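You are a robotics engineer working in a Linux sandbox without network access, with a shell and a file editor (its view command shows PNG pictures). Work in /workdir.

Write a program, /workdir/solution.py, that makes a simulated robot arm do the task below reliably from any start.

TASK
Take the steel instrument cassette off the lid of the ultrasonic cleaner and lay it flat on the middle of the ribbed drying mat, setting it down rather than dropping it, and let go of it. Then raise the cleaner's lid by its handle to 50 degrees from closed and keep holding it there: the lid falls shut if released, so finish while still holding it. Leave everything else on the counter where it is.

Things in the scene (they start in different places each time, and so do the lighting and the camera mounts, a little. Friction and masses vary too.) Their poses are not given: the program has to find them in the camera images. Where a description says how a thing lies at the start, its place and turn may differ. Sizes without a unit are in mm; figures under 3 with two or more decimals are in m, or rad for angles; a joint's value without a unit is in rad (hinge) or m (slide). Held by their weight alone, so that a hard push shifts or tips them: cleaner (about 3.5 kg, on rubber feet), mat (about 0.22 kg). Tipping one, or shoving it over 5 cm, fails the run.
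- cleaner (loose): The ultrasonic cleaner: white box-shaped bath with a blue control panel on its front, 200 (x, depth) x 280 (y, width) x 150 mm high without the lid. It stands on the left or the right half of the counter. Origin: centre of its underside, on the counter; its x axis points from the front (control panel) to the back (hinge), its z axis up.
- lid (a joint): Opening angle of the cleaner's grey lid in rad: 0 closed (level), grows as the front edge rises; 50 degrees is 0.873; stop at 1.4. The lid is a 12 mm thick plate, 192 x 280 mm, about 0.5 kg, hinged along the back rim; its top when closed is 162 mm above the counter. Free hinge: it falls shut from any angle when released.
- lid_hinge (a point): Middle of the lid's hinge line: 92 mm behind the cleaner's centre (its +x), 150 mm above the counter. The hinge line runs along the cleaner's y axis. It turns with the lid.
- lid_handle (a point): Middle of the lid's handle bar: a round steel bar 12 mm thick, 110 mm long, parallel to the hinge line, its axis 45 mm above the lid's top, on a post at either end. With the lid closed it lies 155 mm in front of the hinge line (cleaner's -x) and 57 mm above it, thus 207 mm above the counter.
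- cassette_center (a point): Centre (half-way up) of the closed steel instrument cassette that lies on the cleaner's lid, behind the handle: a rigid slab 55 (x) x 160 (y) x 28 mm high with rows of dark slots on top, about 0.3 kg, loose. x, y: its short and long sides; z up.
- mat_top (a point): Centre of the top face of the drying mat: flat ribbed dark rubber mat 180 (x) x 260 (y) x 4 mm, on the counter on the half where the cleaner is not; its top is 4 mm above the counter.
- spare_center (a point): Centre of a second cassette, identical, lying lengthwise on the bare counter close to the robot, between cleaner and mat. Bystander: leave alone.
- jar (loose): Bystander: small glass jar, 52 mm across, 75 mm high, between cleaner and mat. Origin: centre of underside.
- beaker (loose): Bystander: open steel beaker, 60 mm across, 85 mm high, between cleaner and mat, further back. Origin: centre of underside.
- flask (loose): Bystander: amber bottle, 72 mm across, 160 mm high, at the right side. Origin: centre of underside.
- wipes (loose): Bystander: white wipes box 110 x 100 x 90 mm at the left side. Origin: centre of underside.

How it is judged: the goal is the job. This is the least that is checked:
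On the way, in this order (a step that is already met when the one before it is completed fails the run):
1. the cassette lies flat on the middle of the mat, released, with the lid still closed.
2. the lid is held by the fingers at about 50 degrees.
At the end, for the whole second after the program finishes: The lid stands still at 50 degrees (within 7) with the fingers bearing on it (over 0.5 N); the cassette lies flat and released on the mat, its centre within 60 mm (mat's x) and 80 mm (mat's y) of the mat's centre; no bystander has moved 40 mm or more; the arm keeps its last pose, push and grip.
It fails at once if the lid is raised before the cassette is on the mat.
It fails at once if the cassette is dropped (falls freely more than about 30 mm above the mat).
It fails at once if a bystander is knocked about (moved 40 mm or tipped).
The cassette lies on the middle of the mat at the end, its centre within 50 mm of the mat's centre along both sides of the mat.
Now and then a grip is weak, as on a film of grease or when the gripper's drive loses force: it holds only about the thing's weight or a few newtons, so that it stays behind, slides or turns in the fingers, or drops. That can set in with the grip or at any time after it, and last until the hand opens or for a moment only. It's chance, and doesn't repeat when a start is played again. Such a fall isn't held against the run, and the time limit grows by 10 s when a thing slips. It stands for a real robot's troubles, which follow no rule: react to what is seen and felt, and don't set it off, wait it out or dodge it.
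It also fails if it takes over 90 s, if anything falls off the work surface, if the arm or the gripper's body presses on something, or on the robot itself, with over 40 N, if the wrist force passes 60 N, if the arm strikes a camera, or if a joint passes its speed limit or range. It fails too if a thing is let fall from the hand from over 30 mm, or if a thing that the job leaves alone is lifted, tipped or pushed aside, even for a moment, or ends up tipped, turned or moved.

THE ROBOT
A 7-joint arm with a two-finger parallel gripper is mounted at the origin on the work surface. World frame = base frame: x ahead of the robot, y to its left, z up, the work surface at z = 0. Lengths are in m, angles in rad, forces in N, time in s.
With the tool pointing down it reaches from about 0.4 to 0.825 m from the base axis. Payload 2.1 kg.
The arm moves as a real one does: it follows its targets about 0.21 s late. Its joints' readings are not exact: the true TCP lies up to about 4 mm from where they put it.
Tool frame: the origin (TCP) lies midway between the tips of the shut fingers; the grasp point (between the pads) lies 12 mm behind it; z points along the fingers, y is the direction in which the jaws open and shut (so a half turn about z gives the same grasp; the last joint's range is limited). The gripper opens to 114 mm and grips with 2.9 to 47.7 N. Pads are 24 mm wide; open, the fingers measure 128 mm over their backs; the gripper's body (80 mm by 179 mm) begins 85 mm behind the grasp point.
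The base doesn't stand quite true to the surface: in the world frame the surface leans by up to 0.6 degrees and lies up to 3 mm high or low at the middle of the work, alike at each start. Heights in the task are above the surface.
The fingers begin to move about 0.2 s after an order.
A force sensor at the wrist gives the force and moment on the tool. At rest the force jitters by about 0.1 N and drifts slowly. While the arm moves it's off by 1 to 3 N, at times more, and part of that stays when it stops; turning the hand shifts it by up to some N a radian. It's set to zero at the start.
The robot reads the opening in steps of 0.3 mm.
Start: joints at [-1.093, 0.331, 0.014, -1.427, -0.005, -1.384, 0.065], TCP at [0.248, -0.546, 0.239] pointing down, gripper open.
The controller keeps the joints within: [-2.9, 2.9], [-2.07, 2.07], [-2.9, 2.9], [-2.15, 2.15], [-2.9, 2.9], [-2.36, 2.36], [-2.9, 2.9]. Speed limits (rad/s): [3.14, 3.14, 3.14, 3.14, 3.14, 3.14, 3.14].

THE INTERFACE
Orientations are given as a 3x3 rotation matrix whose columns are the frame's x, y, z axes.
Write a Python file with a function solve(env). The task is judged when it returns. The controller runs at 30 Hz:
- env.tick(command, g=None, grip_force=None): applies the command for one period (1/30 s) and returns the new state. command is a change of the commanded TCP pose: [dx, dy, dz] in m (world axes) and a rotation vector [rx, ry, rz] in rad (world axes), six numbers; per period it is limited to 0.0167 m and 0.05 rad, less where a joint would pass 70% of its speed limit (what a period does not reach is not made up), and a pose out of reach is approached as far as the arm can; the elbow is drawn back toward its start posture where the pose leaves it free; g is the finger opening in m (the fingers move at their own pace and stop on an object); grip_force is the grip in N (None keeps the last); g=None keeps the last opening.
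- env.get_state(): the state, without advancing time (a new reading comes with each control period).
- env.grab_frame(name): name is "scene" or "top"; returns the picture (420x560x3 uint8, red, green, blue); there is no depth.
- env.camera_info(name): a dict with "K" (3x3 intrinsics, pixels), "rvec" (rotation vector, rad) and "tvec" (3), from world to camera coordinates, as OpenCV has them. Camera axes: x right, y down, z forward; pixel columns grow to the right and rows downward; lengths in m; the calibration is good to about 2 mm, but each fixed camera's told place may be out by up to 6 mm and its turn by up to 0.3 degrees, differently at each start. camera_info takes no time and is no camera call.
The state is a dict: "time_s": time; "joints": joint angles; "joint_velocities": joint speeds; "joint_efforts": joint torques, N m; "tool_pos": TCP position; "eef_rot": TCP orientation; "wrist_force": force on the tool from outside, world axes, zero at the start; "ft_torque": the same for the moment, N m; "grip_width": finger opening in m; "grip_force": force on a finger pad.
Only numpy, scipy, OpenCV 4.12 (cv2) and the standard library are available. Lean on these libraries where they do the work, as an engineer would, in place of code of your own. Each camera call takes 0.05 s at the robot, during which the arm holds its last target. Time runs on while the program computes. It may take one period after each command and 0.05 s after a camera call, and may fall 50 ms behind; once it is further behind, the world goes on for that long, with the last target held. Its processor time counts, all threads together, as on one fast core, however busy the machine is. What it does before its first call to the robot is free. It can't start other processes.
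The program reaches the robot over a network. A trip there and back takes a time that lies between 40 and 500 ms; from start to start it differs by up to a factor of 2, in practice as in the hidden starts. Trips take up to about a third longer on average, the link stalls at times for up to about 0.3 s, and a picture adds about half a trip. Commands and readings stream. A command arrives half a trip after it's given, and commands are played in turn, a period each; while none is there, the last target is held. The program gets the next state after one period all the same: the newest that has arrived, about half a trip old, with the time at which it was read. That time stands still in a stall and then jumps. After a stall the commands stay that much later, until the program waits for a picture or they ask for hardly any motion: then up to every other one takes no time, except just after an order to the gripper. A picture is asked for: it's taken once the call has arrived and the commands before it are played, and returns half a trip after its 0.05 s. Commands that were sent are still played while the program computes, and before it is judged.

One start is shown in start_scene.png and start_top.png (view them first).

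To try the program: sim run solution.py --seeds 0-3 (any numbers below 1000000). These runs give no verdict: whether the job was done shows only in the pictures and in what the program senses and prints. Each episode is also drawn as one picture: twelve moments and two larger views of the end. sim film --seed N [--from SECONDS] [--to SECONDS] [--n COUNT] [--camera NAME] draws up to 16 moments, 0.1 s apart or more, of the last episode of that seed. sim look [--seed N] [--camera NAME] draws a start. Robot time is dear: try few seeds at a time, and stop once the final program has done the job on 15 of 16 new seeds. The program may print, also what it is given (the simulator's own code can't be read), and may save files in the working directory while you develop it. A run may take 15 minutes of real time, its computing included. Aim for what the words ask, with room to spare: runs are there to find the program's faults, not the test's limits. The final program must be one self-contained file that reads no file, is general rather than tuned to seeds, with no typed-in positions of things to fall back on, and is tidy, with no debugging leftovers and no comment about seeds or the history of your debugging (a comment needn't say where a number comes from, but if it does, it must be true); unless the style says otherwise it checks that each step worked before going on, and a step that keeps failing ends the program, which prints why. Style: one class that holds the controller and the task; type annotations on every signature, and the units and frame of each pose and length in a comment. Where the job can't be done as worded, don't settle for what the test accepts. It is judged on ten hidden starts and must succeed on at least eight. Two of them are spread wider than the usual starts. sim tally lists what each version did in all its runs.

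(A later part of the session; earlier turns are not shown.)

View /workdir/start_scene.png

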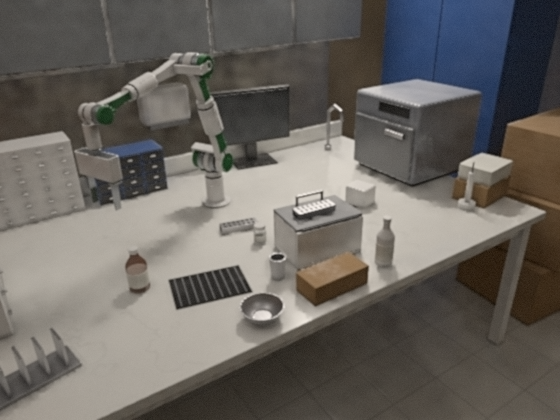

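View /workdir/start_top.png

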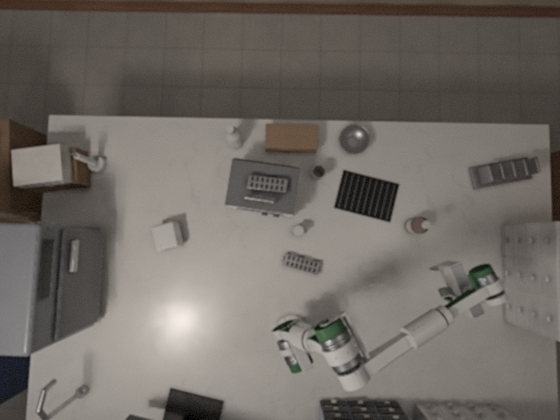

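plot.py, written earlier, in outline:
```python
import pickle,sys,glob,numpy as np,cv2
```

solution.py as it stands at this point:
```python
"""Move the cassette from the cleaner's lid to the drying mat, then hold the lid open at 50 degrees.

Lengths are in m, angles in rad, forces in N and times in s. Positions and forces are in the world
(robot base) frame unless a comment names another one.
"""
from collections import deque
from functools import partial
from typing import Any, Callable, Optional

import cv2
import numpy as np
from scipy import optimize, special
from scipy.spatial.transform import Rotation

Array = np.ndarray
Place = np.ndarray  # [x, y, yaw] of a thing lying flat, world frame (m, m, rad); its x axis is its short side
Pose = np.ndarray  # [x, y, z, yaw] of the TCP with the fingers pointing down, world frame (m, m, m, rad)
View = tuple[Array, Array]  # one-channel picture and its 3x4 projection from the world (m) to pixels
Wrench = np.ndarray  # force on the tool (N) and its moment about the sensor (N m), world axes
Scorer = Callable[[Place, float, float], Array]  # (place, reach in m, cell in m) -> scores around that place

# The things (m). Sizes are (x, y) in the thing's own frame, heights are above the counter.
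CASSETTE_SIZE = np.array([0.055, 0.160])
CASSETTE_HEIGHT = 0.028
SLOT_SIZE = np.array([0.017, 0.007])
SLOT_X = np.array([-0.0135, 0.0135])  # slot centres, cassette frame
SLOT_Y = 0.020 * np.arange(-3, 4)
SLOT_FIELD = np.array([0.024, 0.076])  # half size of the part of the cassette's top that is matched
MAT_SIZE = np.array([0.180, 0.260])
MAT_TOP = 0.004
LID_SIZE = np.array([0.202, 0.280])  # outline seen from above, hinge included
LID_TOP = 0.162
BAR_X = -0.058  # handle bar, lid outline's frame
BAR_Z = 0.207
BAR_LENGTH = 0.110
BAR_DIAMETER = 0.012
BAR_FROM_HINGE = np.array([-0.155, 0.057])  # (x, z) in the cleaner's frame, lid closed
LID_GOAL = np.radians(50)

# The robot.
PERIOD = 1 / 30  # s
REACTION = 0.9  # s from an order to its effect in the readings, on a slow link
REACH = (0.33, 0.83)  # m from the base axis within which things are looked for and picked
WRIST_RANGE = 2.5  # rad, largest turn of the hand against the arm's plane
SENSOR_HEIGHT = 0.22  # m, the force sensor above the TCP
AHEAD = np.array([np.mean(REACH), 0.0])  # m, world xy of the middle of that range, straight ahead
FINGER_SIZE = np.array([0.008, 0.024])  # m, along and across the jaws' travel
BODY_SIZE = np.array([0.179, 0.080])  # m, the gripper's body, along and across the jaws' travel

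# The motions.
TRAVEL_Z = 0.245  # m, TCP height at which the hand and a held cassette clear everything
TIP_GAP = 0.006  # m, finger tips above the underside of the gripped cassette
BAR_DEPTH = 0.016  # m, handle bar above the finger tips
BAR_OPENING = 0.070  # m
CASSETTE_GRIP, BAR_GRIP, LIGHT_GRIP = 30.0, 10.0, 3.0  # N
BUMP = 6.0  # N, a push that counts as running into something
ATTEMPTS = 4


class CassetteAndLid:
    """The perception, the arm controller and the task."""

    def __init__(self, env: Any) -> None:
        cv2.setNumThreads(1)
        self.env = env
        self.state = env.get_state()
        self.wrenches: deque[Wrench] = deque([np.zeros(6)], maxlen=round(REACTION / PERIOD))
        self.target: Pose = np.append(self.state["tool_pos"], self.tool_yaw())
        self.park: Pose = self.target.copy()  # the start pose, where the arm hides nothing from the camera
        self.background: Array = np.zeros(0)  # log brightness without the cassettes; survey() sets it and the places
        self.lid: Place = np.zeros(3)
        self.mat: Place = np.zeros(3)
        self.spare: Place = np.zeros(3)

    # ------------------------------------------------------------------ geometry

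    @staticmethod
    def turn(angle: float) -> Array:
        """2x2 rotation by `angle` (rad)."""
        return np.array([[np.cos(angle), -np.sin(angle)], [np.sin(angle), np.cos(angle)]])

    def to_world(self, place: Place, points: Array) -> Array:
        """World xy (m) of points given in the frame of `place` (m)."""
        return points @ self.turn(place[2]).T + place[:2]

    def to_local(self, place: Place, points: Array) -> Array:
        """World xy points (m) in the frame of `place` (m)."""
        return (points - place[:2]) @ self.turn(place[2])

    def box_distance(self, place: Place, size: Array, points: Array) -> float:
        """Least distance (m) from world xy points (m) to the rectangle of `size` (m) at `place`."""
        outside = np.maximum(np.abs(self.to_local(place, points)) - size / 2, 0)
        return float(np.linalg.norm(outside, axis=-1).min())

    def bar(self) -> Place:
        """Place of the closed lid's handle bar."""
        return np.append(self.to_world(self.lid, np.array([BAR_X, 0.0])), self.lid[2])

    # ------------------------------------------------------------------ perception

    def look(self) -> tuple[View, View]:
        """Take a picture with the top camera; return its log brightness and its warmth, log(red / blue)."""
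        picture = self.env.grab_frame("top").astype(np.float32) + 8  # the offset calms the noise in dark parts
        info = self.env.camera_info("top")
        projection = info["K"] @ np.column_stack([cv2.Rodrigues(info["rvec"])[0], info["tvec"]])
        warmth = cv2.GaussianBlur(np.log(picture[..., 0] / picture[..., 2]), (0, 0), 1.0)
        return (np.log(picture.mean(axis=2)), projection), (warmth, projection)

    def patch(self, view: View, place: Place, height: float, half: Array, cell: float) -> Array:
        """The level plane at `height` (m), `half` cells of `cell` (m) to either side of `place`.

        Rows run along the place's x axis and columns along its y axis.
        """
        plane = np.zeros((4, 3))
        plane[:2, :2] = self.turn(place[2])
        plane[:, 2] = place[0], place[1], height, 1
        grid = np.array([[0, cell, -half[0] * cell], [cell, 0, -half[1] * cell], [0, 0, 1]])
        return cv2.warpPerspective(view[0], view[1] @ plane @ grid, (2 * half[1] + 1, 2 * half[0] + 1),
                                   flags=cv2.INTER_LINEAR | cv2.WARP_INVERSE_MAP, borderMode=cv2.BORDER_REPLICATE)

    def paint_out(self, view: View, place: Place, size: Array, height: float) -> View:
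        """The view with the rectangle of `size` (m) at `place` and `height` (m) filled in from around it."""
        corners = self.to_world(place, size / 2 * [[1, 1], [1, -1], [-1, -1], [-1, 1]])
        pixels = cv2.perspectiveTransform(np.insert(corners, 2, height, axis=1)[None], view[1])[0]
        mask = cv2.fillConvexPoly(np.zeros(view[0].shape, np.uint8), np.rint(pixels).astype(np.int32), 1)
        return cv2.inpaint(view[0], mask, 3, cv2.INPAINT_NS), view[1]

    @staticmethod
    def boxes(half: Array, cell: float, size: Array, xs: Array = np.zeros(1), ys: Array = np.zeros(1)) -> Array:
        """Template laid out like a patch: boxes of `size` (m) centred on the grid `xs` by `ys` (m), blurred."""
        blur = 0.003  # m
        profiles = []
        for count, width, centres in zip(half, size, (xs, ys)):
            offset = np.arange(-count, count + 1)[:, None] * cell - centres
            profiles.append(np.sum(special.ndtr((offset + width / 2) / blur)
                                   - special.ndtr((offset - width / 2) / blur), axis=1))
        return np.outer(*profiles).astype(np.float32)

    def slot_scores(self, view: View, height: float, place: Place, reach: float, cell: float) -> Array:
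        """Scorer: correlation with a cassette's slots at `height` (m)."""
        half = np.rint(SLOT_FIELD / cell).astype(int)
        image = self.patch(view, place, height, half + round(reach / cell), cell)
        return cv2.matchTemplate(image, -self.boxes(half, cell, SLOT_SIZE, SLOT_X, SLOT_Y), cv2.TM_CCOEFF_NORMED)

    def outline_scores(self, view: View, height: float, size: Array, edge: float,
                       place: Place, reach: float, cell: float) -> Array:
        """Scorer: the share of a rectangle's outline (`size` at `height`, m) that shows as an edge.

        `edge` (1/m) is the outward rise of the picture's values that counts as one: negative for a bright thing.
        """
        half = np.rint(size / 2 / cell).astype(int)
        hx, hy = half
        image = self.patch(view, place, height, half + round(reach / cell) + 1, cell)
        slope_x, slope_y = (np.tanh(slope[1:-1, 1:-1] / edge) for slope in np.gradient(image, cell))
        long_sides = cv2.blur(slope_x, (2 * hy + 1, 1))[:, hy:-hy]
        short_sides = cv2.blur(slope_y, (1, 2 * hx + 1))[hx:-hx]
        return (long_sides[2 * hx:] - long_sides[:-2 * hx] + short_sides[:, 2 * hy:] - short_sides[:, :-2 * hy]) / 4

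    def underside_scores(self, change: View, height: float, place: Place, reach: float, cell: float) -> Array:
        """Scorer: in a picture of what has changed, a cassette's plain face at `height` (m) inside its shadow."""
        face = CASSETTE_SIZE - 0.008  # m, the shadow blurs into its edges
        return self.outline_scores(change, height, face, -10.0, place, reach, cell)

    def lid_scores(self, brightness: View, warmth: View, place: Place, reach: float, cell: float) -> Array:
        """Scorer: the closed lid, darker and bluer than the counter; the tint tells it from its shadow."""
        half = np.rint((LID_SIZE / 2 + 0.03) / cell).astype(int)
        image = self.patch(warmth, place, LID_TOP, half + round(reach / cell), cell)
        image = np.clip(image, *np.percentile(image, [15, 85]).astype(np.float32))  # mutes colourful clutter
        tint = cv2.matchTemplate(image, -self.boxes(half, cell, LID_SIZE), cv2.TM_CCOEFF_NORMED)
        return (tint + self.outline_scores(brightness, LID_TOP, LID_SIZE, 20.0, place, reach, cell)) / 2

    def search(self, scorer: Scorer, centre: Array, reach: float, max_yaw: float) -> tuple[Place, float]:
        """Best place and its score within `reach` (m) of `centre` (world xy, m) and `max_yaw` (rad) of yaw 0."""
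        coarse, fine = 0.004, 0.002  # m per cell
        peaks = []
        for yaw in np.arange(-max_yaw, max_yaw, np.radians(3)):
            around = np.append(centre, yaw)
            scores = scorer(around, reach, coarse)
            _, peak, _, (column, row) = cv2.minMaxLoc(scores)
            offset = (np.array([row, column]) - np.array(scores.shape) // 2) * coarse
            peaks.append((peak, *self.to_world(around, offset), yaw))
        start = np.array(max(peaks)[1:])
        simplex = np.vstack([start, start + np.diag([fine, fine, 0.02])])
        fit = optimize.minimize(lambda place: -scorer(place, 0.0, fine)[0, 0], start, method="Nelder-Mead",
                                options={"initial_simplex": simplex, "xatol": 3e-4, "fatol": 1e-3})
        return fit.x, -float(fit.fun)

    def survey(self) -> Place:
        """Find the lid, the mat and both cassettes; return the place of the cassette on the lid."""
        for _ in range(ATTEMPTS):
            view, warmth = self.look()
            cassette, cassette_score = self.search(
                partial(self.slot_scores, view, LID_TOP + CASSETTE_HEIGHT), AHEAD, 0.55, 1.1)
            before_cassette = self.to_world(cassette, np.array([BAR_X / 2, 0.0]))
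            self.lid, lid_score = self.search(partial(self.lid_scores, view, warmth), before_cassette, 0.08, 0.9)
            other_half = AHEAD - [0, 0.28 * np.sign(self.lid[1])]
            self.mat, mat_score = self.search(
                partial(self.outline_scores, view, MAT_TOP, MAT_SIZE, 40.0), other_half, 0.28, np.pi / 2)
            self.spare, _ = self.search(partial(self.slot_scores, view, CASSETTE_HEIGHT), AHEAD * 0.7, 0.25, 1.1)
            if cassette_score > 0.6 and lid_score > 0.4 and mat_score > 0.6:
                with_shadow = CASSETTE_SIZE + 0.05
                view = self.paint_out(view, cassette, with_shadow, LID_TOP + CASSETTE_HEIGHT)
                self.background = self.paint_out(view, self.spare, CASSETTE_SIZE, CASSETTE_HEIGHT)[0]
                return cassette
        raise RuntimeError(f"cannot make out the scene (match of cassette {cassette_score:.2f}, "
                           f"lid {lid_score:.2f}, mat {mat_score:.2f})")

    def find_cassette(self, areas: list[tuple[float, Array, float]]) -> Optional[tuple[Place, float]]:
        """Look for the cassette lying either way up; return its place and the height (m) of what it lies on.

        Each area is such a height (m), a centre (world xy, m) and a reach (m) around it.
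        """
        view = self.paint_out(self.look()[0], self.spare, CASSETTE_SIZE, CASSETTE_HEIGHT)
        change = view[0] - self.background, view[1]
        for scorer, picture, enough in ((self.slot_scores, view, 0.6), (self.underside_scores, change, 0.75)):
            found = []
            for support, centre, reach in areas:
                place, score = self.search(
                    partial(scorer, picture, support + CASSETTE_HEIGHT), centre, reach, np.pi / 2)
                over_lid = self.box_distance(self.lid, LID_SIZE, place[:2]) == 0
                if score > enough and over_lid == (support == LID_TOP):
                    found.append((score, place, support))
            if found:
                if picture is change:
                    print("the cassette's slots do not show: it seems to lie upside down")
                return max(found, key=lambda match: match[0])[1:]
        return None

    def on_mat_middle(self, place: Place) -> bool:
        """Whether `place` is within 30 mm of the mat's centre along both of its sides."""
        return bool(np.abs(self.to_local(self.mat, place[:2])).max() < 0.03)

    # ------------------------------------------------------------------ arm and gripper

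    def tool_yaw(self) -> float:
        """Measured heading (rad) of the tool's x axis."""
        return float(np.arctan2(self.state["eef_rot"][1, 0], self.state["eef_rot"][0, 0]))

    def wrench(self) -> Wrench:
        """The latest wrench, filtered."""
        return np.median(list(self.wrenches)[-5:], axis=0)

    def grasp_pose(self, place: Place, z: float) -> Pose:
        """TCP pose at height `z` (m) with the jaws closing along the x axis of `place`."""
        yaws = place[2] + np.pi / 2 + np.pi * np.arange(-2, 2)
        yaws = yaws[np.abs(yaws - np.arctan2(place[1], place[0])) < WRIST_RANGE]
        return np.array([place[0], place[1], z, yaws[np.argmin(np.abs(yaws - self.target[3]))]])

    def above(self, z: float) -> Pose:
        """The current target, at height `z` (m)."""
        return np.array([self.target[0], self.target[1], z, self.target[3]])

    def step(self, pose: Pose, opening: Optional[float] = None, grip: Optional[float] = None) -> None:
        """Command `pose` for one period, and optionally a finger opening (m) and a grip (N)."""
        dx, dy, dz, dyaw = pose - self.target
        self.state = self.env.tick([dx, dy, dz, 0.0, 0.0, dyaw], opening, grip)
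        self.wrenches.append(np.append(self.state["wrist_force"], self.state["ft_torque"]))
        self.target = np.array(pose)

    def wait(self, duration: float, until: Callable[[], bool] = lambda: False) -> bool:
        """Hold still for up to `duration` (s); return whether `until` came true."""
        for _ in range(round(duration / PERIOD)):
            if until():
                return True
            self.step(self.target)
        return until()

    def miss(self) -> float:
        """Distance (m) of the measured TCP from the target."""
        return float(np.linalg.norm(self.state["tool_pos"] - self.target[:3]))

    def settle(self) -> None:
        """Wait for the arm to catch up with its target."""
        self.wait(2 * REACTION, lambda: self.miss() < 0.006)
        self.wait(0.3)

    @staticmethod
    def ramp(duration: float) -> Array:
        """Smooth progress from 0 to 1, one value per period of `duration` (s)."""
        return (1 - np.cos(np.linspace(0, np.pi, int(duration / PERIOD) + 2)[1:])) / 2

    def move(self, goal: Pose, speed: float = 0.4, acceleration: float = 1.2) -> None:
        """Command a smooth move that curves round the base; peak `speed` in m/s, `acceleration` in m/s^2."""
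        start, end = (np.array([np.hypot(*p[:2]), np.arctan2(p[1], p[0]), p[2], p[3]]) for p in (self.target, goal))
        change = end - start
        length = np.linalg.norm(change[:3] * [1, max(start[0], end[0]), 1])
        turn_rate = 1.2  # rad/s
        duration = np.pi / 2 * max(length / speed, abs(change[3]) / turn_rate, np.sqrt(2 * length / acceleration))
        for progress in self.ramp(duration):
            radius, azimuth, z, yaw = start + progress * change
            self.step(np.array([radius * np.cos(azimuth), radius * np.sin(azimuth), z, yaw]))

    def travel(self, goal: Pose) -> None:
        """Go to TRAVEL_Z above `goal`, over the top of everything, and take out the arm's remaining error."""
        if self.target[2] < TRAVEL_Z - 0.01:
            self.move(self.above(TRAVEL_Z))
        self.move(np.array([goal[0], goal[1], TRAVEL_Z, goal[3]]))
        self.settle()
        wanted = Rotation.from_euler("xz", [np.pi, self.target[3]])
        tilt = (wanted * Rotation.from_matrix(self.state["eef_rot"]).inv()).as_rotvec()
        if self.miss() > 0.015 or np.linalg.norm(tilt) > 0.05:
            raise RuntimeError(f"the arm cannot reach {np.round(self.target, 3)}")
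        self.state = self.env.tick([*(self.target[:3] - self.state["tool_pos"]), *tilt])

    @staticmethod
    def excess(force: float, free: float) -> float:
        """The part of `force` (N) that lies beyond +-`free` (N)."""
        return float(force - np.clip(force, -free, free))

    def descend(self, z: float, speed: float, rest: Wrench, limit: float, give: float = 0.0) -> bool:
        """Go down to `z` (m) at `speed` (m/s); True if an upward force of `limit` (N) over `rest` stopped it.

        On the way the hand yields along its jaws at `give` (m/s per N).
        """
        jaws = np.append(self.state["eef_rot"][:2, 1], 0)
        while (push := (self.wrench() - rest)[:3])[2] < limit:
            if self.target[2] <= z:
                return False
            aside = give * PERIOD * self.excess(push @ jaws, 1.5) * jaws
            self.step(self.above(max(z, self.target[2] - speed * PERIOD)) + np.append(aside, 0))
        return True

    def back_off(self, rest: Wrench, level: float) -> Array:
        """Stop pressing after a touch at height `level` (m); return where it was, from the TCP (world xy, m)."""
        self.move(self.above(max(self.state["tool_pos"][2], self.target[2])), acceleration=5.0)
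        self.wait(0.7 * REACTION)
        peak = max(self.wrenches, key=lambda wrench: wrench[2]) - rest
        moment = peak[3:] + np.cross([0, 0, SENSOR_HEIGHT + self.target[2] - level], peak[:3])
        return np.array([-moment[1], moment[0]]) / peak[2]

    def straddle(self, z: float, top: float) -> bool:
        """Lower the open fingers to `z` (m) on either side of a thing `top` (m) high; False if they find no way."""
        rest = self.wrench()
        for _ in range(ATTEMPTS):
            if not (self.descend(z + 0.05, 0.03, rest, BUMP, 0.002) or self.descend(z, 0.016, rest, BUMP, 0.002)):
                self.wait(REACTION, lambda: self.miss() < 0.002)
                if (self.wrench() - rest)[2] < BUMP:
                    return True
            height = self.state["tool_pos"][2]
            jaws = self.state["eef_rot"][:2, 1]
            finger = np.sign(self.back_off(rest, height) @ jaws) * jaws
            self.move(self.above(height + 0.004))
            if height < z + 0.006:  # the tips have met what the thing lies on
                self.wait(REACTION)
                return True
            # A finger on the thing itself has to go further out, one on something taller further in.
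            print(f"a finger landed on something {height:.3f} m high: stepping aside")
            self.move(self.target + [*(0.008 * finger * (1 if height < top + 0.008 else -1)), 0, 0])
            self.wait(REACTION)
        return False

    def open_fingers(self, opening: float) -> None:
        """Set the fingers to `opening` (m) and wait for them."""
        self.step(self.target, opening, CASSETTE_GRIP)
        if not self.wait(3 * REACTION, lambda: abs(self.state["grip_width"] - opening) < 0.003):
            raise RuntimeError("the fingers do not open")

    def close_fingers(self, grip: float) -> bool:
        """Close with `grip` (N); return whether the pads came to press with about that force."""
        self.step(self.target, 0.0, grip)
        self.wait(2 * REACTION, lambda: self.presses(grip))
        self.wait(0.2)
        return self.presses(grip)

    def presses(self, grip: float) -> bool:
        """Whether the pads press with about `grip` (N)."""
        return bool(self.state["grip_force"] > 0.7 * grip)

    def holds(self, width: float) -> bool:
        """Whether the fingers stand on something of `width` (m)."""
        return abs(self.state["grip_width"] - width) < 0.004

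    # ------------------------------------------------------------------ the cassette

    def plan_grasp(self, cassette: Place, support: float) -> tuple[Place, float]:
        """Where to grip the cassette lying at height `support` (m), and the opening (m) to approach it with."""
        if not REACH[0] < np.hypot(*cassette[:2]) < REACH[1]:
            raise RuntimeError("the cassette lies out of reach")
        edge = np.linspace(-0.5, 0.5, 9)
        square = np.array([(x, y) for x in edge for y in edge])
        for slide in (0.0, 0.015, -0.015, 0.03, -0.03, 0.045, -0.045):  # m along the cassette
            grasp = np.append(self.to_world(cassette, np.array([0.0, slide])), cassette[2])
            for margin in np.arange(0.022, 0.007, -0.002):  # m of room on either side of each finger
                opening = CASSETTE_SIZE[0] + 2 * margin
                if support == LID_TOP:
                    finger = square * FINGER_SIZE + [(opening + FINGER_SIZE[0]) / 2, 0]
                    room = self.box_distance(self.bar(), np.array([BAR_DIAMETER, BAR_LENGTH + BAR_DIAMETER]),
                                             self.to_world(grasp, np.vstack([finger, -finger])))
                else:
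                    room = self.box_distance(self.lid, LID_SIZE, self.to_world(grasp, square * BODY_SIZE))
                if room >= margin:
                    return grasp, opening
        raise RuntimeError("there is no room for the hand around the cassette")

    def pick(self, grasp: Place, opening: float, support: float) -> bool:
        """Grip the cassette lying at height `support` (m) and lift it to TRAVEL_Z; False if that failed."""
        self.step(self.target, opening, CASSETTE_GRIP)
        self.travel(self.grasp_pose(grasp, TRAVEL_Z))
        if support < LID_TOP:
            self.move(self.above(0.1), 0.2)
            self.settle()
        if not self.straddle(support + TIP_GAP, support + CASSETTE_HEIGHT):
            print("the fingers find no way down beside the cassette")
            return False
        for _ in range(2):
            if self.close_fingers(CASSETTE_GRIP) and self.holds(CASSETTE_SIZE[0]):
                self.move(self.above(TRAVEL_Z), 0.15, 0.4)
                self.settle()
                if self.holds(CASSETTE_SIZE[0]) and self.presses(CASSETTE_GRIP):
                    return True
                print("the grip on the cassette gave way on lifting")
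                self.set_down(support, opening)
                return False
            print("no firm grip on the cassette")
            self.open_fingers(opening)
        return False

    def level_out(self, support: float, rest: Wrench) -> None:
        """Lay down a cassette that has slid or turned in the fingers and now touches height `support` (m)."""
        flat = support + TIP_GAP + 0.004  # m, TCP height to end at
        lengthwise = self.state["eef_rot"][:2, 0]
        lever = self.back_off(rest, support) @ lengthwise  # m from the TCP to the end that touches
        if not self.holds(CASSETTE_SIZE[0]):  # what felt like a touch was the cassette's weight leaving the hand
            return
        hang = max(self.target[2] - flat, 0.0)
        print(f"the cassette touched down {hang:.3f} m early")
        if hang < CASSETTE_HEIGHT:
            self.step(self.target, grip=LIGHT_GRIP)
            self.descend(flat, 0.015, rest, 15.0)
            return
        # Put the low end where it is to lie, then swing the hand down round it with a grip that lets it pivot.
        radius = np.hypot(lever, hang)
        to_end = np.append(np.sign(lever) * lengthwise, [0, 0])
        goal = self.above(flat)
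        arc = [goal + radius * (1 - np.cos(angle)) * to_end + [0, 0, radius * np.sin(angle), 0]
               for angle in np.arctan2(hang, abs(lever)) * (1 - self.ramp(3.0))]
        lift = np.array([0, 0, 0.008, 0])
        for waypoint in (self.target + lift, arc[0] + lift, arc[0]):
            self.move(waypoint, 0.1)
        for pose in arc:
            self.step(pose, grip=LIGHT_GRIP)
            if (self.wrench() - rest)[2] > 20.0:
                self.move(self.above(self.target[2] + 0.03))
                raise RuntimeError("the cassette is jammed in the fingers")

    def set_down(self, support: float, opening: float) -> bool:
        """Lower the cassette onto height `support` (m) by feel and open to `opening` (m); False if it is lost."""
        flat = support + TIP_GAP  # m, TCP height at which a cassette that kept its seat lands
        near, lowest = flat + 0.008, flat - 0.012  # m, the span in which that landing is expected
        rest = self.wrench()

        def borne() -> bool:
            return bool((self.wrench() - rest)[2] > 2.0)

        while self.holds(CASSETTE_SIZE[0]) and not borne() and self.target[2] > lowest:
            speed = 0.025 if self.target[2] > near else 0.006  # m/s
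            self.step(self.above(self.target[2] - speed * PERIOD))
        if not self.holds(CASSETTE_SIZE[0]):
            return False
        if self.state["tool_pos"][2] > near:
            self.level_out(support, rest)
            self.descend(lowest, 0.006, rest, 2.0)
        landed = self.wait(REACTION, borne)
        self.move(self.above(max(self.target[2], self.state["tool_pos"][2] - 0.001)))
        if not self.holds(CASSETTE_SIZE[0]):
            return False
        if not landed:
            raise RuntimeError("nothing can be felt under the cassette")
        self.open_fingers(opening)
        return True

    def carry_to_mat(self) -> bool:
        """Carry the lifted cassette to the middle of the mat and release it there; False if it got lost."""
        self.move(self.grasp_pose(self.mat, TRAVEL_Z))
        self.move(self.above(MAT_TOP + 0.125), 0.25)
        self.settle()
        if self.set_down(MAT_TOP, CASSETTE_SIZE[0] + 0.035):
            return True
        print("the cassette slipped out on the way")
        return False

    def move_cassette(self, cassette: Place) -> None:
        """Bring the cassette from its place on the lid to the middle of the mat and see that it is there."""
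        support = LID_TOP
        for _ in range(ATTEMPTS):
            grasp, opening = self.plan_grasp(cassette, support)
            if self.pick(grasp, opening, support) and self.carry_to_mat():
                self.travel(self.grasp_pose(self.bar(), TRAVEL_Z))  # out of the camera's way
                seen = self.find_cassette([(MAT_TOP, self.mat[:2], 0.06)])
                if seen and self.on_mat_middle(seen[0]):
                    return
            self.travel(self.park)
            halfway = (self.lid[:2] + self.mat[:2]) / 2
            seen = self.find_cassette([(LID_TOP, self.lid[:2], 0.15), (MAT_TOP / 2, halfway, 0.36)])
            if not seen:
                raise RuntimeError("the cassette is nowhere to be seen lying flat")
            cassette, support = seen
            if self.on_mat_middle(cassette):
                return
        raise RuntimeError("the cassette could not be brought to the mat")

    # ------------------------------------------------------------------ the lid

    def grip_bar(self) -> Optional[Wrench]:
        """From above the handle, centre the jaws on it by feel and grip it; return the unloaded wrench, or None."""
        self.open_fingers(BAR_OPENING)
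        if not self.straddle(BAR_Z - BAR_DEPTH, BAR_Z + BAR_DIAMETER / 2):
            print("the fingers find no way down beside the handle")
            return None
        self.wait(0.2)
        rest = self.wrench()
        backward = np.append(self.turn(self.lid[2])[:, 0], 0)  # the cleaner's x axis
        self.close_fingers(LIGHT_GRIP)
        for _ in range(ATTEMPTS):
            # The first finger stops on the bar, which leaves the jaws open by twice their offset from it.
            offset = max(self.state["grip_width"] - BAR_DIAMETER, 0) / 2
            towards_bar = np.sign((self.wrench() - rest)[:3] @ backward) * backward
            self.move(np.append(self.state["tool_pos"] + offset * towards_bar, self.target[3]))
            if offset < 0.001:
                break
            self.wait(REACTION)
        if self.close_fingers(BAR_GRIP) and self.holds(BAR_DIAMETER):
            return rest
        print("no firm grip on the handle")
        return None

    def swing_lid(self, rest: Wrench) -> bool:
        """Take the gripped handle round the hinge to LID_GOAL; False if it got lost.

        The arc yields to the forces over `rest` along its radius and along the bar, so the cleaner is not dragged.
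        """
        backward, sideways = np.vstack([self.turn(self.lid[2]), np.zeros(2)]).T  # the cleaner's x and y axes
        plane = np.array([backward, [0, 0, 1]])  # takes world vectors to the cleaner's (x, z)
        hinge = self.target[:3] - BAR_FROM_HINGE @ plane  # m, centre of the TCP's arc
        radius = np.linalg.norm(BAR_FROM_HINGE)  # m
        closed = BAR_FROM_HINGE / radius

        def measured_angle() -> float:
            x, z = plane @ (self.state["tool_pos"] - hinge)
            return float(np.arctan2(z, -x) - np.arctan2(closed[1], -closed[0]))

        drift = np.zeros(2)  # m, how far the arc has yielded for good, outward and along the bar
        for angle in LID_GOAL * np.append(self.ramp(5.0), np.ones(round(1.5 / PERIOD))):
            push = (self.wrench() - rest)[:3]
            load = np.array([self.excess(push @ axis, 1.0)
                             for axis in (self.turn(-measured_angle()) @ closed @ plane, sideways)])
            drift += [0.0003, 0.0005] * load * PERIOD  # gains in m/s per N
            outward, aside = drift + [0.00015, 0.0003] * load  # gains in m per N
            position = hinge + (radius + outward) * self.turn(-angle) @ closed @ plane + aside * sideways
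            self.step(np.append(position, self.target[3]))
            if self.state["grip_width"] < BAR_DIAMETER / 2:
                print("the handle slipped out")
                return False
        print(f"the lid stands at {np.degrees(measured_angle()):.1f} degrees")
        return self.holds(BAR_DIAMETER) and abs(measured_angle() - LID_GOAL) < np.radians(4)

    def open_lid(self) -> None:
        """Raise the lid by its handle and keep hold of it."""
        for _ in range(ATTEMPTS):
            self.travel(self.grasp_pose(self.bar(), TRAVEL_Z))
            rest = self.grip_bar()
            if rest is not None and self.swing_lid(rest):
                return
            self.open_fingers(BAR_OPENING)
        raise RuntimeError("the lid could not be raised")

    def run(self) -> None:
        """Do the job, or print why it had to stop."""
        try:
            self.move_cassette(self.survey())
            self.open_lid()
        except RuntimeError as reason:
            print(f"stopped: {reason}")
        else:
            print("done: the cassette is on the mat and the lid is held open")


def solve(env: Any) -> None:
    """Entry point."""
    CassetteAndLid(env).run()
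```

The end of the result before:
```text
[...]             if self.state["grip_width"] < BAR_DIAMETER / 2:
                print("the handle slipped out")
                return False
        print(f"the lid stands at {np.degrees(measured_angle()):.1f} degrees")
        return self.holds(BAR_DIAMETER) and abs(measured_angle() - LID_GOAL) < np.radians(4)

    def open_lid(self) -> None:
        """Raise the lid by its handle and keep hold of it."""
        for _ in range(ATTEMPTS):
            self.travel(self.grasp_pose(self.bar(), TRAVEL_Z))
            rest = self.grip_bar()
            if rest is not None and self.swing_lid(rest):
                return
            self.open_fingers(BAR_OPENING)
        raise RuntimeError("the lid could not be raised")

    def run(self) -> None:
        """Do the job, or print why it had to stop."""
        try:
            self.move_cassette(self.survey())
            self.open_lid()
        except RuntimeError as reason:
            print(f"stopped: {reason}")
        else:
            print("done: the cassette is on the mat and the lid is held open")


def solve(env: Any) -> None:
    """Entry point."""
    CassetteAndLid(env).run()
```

```bash
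cd /workdir; python3 - <<'E'
from plot import *
from scipy.ndimage import median_filter
for k in "13_544 14_542 15_354 16_832 17_766 18_633 19_778 20_975 10_365 11_970".split():
    L=load(k);z=L['p'][:,2];f=median_filter(L['f'][:,2],5);held=abs(L['w']-.055)<.003
    i=np.where(held&(z<.128)&(z>.02))[0];land=np.where(held&(z<.02)&(f-f[i].mean()>2))[0][0]
    print(k,'noise',np.ptp(f[i]).round(2),'weight',(-f[i].mean()).round(1),'land z',z[land].round(4),'grip z',z[np.where(held&(L['gf']>20))[0][0]].round(4),'q7',abs(L['q'][:,6]).max().round(2),'q4',abs(L['q'][:,3]).max().round(2))
E
python3 - <<'E'
s=open('/workdir/solution.py').read()
def R(a,b):
    global s
    assert s.count(a)==1,a
    s=s.replace(a,b)
R('''            return bool((self.wrench() - rest)[2] > 2.0)
''','''            needed = 4.0 if self.state["tool_pos"][2] > near else 2.0  # N; the reading is noisier at speed
            return bool((self.wrench() - rest)[2] > needed)
''')
R('''            if self.state["grip_width"] < BAR_DIAMETER / 2:''','''            if self.state["grip_width"] < 0.75 * BAR_DIAMETER:''')
R('''        return self.holds(BAR_DIAMETER) and abs(measured_angle() - LID_GOAL) < np.radians(4)
''','''        if not self.holds(BAR_DIAMETER) or abs(measured_angle() - LID_GOAL) > np.radians(4):
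            raise RuntimeError("the lid is not held as wanted, and letting go would drop it")
        return True
''')
R('''AHEAD = np.array([np.mean(REACH), 0.0])  # m, world xy of the middle of that range, straight ahead
''','')
R('''WRIST_RANGE =''','''AHEAD = np.array([np.mean(REACH), 0.0])  # m, world xy of the middle of that range, straight ahead
WRIST_RANGE =''')
R("# slot centres, cassette frame","# slot centres in the cassette's frame, across and along it")
R("# handle bar, lid outline's frame","# handle bar, in the frame at the centre of that outline, x towards the hinge")
R('''        """Find the lid, the mat and both cassettes; return the place of the cassette on the lid."""
''','''        """Find the lid, the mat and both cassettes; return the place of the cassette on the lid.

        The slots are the surest mark, so that cassette comes first; the lid is under it, the mat on the other half.
        """
''')
R('''        """Carry the lifted''','''        """Carry the lifted''')
R("        self.move(self.above(MAT_TOP + 0.125), 0.25)\n","        self.move(self.above(MAT_TOP + 0.125), 0.25)  # m, clear even if the cassette hangs on end\n")
open('/workdir/solution.py','w').write(s)
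E
cat solution.py wrap.txt > dev.py; sim run solution.py --seeds 300-307
```

```text
13_544 noise 0.53 weight 3.1 land z 0.0081 grip z 0.1669 q7 2.02 q4 1.81
14_542 noise 0.67 weight 3.6 land z 0.009 grip z 0.1679 q7 2.59 q4 1.9
15_354 noise 0.64 weight 2.6 land z 0.0082 grip z 0.1675 q7 2.13 q4 1.93
16_832 noise 0.9 weight 2.5 land z 0.0074 grip z 0.1673 q7 1.93 q4 1.87
17_766 noise 0.68 weight 2.8 land z 0.0075 grip z 0.1662 q7 2.47 q4 1.96
18_633 noise 0.97 weight 3.9 land z 0.0083 grip z 0.167 q7 2.27 q4 1.8
19_778 noise 0.84 weight 3.5 land z 0.0075 grip z 0.1665 q7 2.4 q4 1.74
20_975 noise 0.81 weight 3.6 land z 0.0083 grip z 0.1676 q7 2.38 q4 1.84
10_365 noise 0.71 weight 2.9 land z 0.0098 grip z 0.1677 q7 2.24 q4 1.81
11_970 noise 0.79 weight 3.6 land z 0.0058 grip z 0.1652 q7 2.39 q4 1.72
seed 300: ran (37.04 s, 0.29 s of it while the program computed)
  peaks (forces smoothed over 0.04 s; joint_speed as a share of its limit): {'wrist_N': 11.47, 'joint_speed': 0.41}
  printed:
    the lid stands at 49.8 degrees
    done: the cassette is on the mat and the lid is held open
seed 301: ran (38.93 s, 0.3 s of it while the program computed)
  peaks (forces smoothed over 0.04 s; joint_speed as a share of its limit): {'wrist_N': 11.32, 'joint_speed': 0.37}
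  printed:
    the lid stands at 49.3 degrees
    done: the cassette is on the mat and the lid is held open
seed 302: ran (39.15 s, 0.47 s of it while the program computed)
  peaks (forces smoothed over 0.04 s; joint_speed as a share of its limit): {'wrist_N': 8.55, 'joint_speed': 0.32}
  printed:
    the lid stands at 50.1 degrees
    done: the cassette is on the mat and the lid is held open
seed 303: ran (39.28 s, 0.25 s of it while the program computed)
  peaks (forces smoothed over 0.04 s; joint_speed as a share of its limit): {'wrist_N': 11.73, 'joint_speed': 0.36}
  printed:
    no firm grip on the cassette
    the lid stands at 49.8 degrees
    done: the cassette is on the mat and the lid is held open
seed 304: ran (40.86 s, 0.26 s of it while the program computed)
  peaks (forces smoothed over 0.04 s; joint_speed as a share of its limit): {'wrist_N': 11.64, 'joint_speed': 0.28}
  printed:
    the lid stands at 50.0 degrees
    done: the cassette is on the mat and the lid is held open
seed 305: ran (37.73 s, 0.28 s of it while the program computed)
  peaks (forces smoothed over 0.04 s; joint_speed as a share of its limit): {'wrist_N': 7.62, 'joint_speed': 0.35}
  printed:
    the lid stands at 49.9 degrees
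    done: the cassette is on the mat and the lid is held open
seed 306: ran (38.4 s, 0.34 s of it while the program computed)
  peaks (forces smoothed over 0.04 s; joint_speed as a share of its limit): {'wrist_N': 16.3, 'joint_speed': 0.36}
  printed:
    the lid stands at 49.8 degrees
    done: the cassette is on the mat and the lid is held open
seed 307: ran (59.3 s, 0.44 s of it while the program computed)
  peaks (forces smoothed over 0.04 s; joint_speed as a share of its limit): {'wrist_N': 12.02, 'joint_speed': 0.24}
  printed:
    the grip on the cassette gave way on lifting
    the lid stands at 50.0 degrees
    done: the cassette is on the mat and the lid is held open
seed 300 drawn, picture: /workdir/pics/film_81_300.png
seed 301 drawn, picture: /workdir/pics/film_81_301.png
seed 302 drawn, picture: /workdir/pics/film_81_302.png
seed 303 drawn, picture: /workdir/pics/film_81_303.png
seed 304 drawn, picture: /workdir/pics/film_81_304.png
seed 305 drawn, picture: /workdir/pics/film_81_305.png
seed 306 drawn, picture: /workdir/pics/film_81_306.png
seed 307 drawn, picture: /workdir/pics/film_81_307.png
8 run
```

```bash
cd /workdir; sim run solution.py --seeds 308-315 | grep -v drawn; python3 - <<'E'
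import cv2,glob,numpy as np
for n,r in enumerate((range(300,308),range(308,316))):
    o=[]
    for s in r:
        im=cv2.imread(glob.glob(f'pics/film_*_{s}.png')[0])
        a=cv2.resize(im[75:175,45:245],(440,220),interpolation=cv2.INTER_CUBIC)
        t=cv2.resize(im[800:980,130:490],(440,220),interpolation=cv2.INTER_CUBIC)
        e=cv2.resize(im[825:1025,690:1090],(440,220),interpolation=cv2.INTER_CUBIC)
        cv2.putText(a,str(s),(5,20),0,.7,(0,255,255),2);o.append(np.vstack([a,e,t]))
    cv2.imwrite(f'pics/end{n}.png',np.vstack([np.hstack(o[:4]),np.hstack(o[4:])]))
E
```

View /workdir/pics/end0.png

View /workdir/pics/end1.png

```text
seed 308: ran (37.73 s, 0.19 s of it while the program computed)
  peaks (forces smoothed over 0.04 s; joint_speed as a share of its limit): {'wrist_N': 10.3, 'joint_speed': 0.55}
  printed:
    the lid stands at 49.5 degrees
    done: the cassette is on the mat and the lid is held open
seed 309: ran (39.24 s, 0.34 s of it while the program computed)
  peaks (forces smoothed over 0.04 s; joint_speed as a share of its limit): {'wrist_N': 8.75, 'joint_speed': 0.34}
  printed:
    the lid stands at 49.9 degrees
    done: the cassette is on the mat and the lid is held open
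seed 310: ran (41.68 s, 0.23 s of it while the program computed)
  peaks (forces smoothed over 0.04 s; joint_speed as a share of its limit): {'wrist_N': 8.84, 'joint_speed': 0.25}
  printed:
    the lid stands at 50.1 degrees
    done: the cassette is on the mat and the lid is held open
seed 311: ran (40.8 s, 0.29 s of it while the program computed)
  peaks (forces smoothed over 0.04 s; joint_speed as a share of its limit): {'wrist_N': 9.48, 'joint_speed': 0.26}
  printed:
    the lid stands at 50.0 degrees
    done: the cassette is on the mat and the lid is held open
seed 312: ran (43.01 s, 0.18 s of it while the program computed)
  peaks (forces smoothed over 0.04 s; joint_speed as a share of its limit): {'wrist_N': 10.53, 'joint_speed': 0.27}
  printed:
    the lid stands at 50.1 degrees
    done: the cassette is on the mat and the lid is held open
seed 313: ran (40.04 s, 0.16 s of it while the program computed)
  peaks (forces smoothed over 0.04 s; joint_speed as a share of its limit): {'wrist_N': 8.84, 'joint_speed': 0.29}
  printed:
    the lid stands at 50.2 degrees
    done: the cassette is on the mat and the lid is held open
seed 314: ran (39.16 s, 0.53 s of it while the program computed)
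  peaks (forces smoothed over 0.04 s; joint_speed as a share of its limit): {'wrist_N': 10.14, 'joint_speed': 0.41}
  printed:
    the lid stands at 50.0 degrees
    done: the cassette is on the mat and the lid is held open
seed 315: ran (42.67 s, 0.31 s of it while the program computed)
  peaks (forces smoothed over 0.04 s; joint_speed as a share of its limit): {'wrist_N': 11.0, 'joint_speed': 0.26}
  printed:
    the lid stands at 50.1 degrees
    done: the cassette is on the mat and the lid is held open
8 run
```

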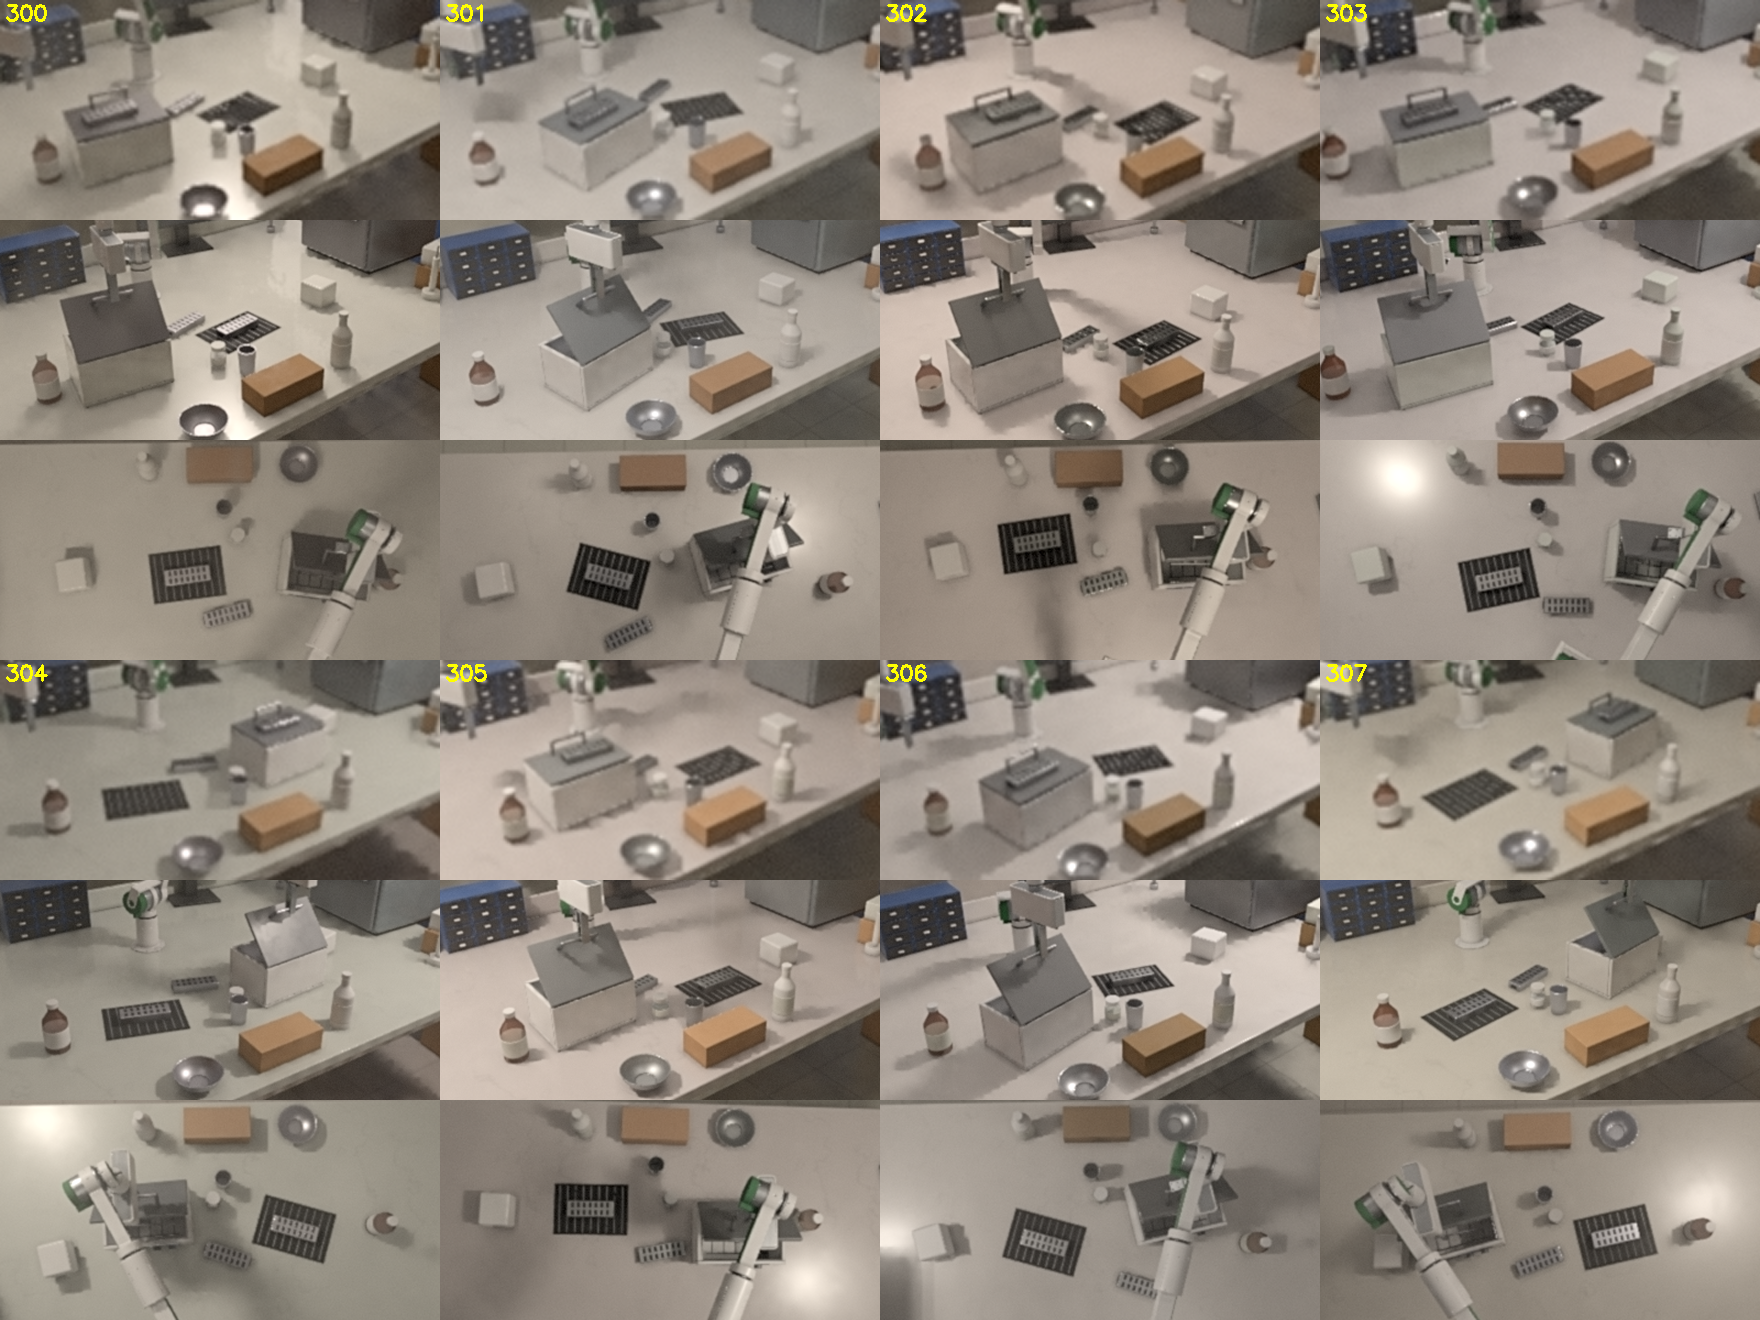

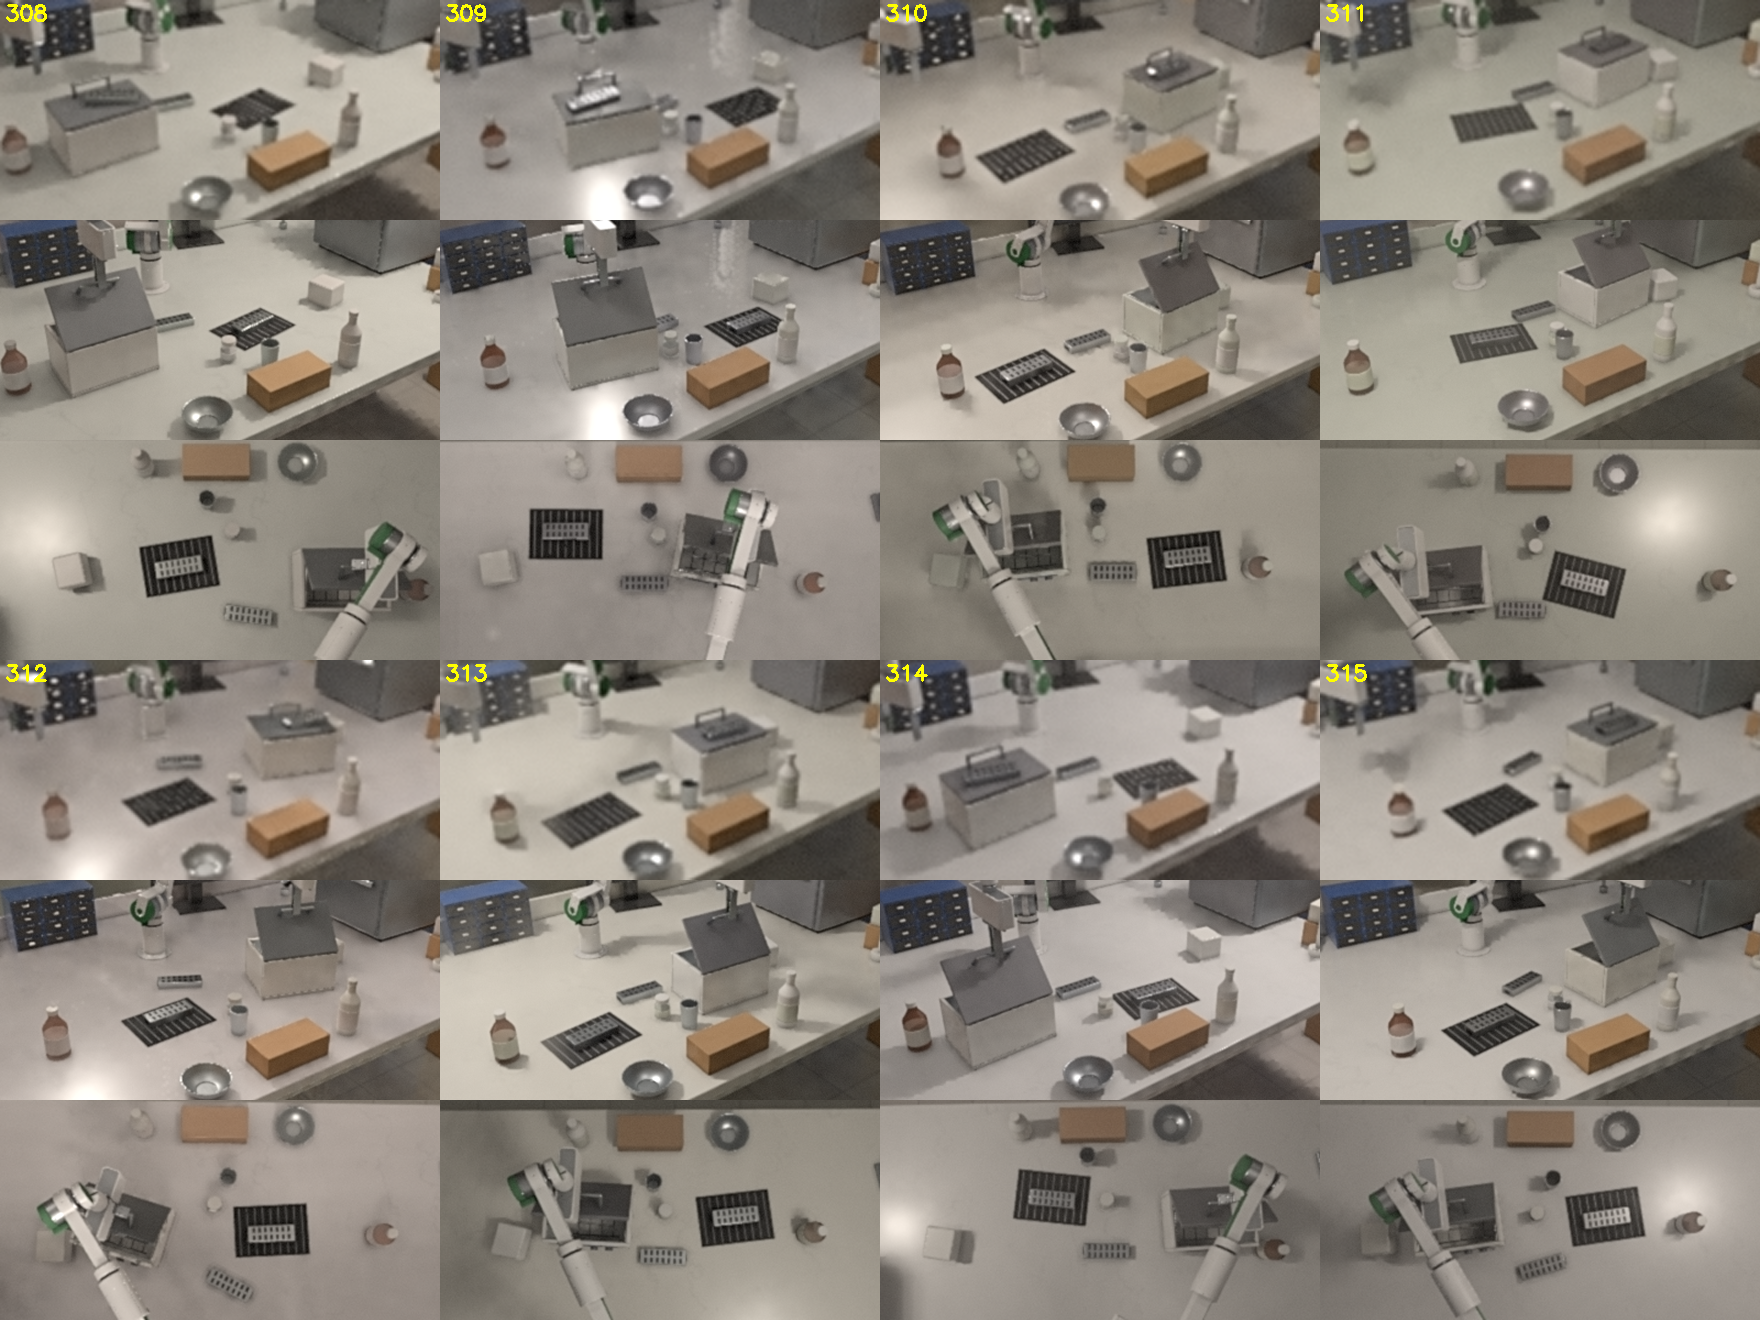

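```bash
cd /workdir; grep -n -i -E "DBG|seed|open\(|pickle" solution.py; grep -c "^class " solution.py; sim tally
```

```text
1
version 1, probe.py: 12 runs, on seeds 0-11; peak wrist force 0 N, highest fall 0 mm, largest shift of a thing to be left alone 0 mm
version 2, dev.py: 1 runs, on seeds 0; peak wrist force 11 N, highest fall 0 mm, largest shift of a thing to be left alone 0 mm
version 3, probe.py: 40 runs, on seeds 100-139; peak wrist force 0 N, highest fall 0 mm, largest shift of a thing to be left alone 0 mm
version 4, dev.py: 4 runs, on seeds 1-4; peak wrist force 19 N, highest fall 0 mm, largest shift of a thing to be left alone 0 mm
version 5, dev_inject.py: 4 runs, on seeds 5-8; peak wrist force 56 N, highest fall 80 mm, largest shift of a thing to be left alone 111 mm
version 6, dev_inject.py: 4 runs, on seeds 5-8; peak wrist force 40 N, highest fall 187 mm, largest shift of a thing to be left alone 0 mm
version 7, dev.py: 8 runs, on seeds 200-207; peak wrist force 13 N, highest fall 0 mm, largest shift of a thing to be left alone 0 mm
version 8, solution.py as it stands: 16 runs, on seeds 300-315; peak wrist force 16 N, highest fall 0 mm, largest shift of a thing to be left alone 0 mm
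```

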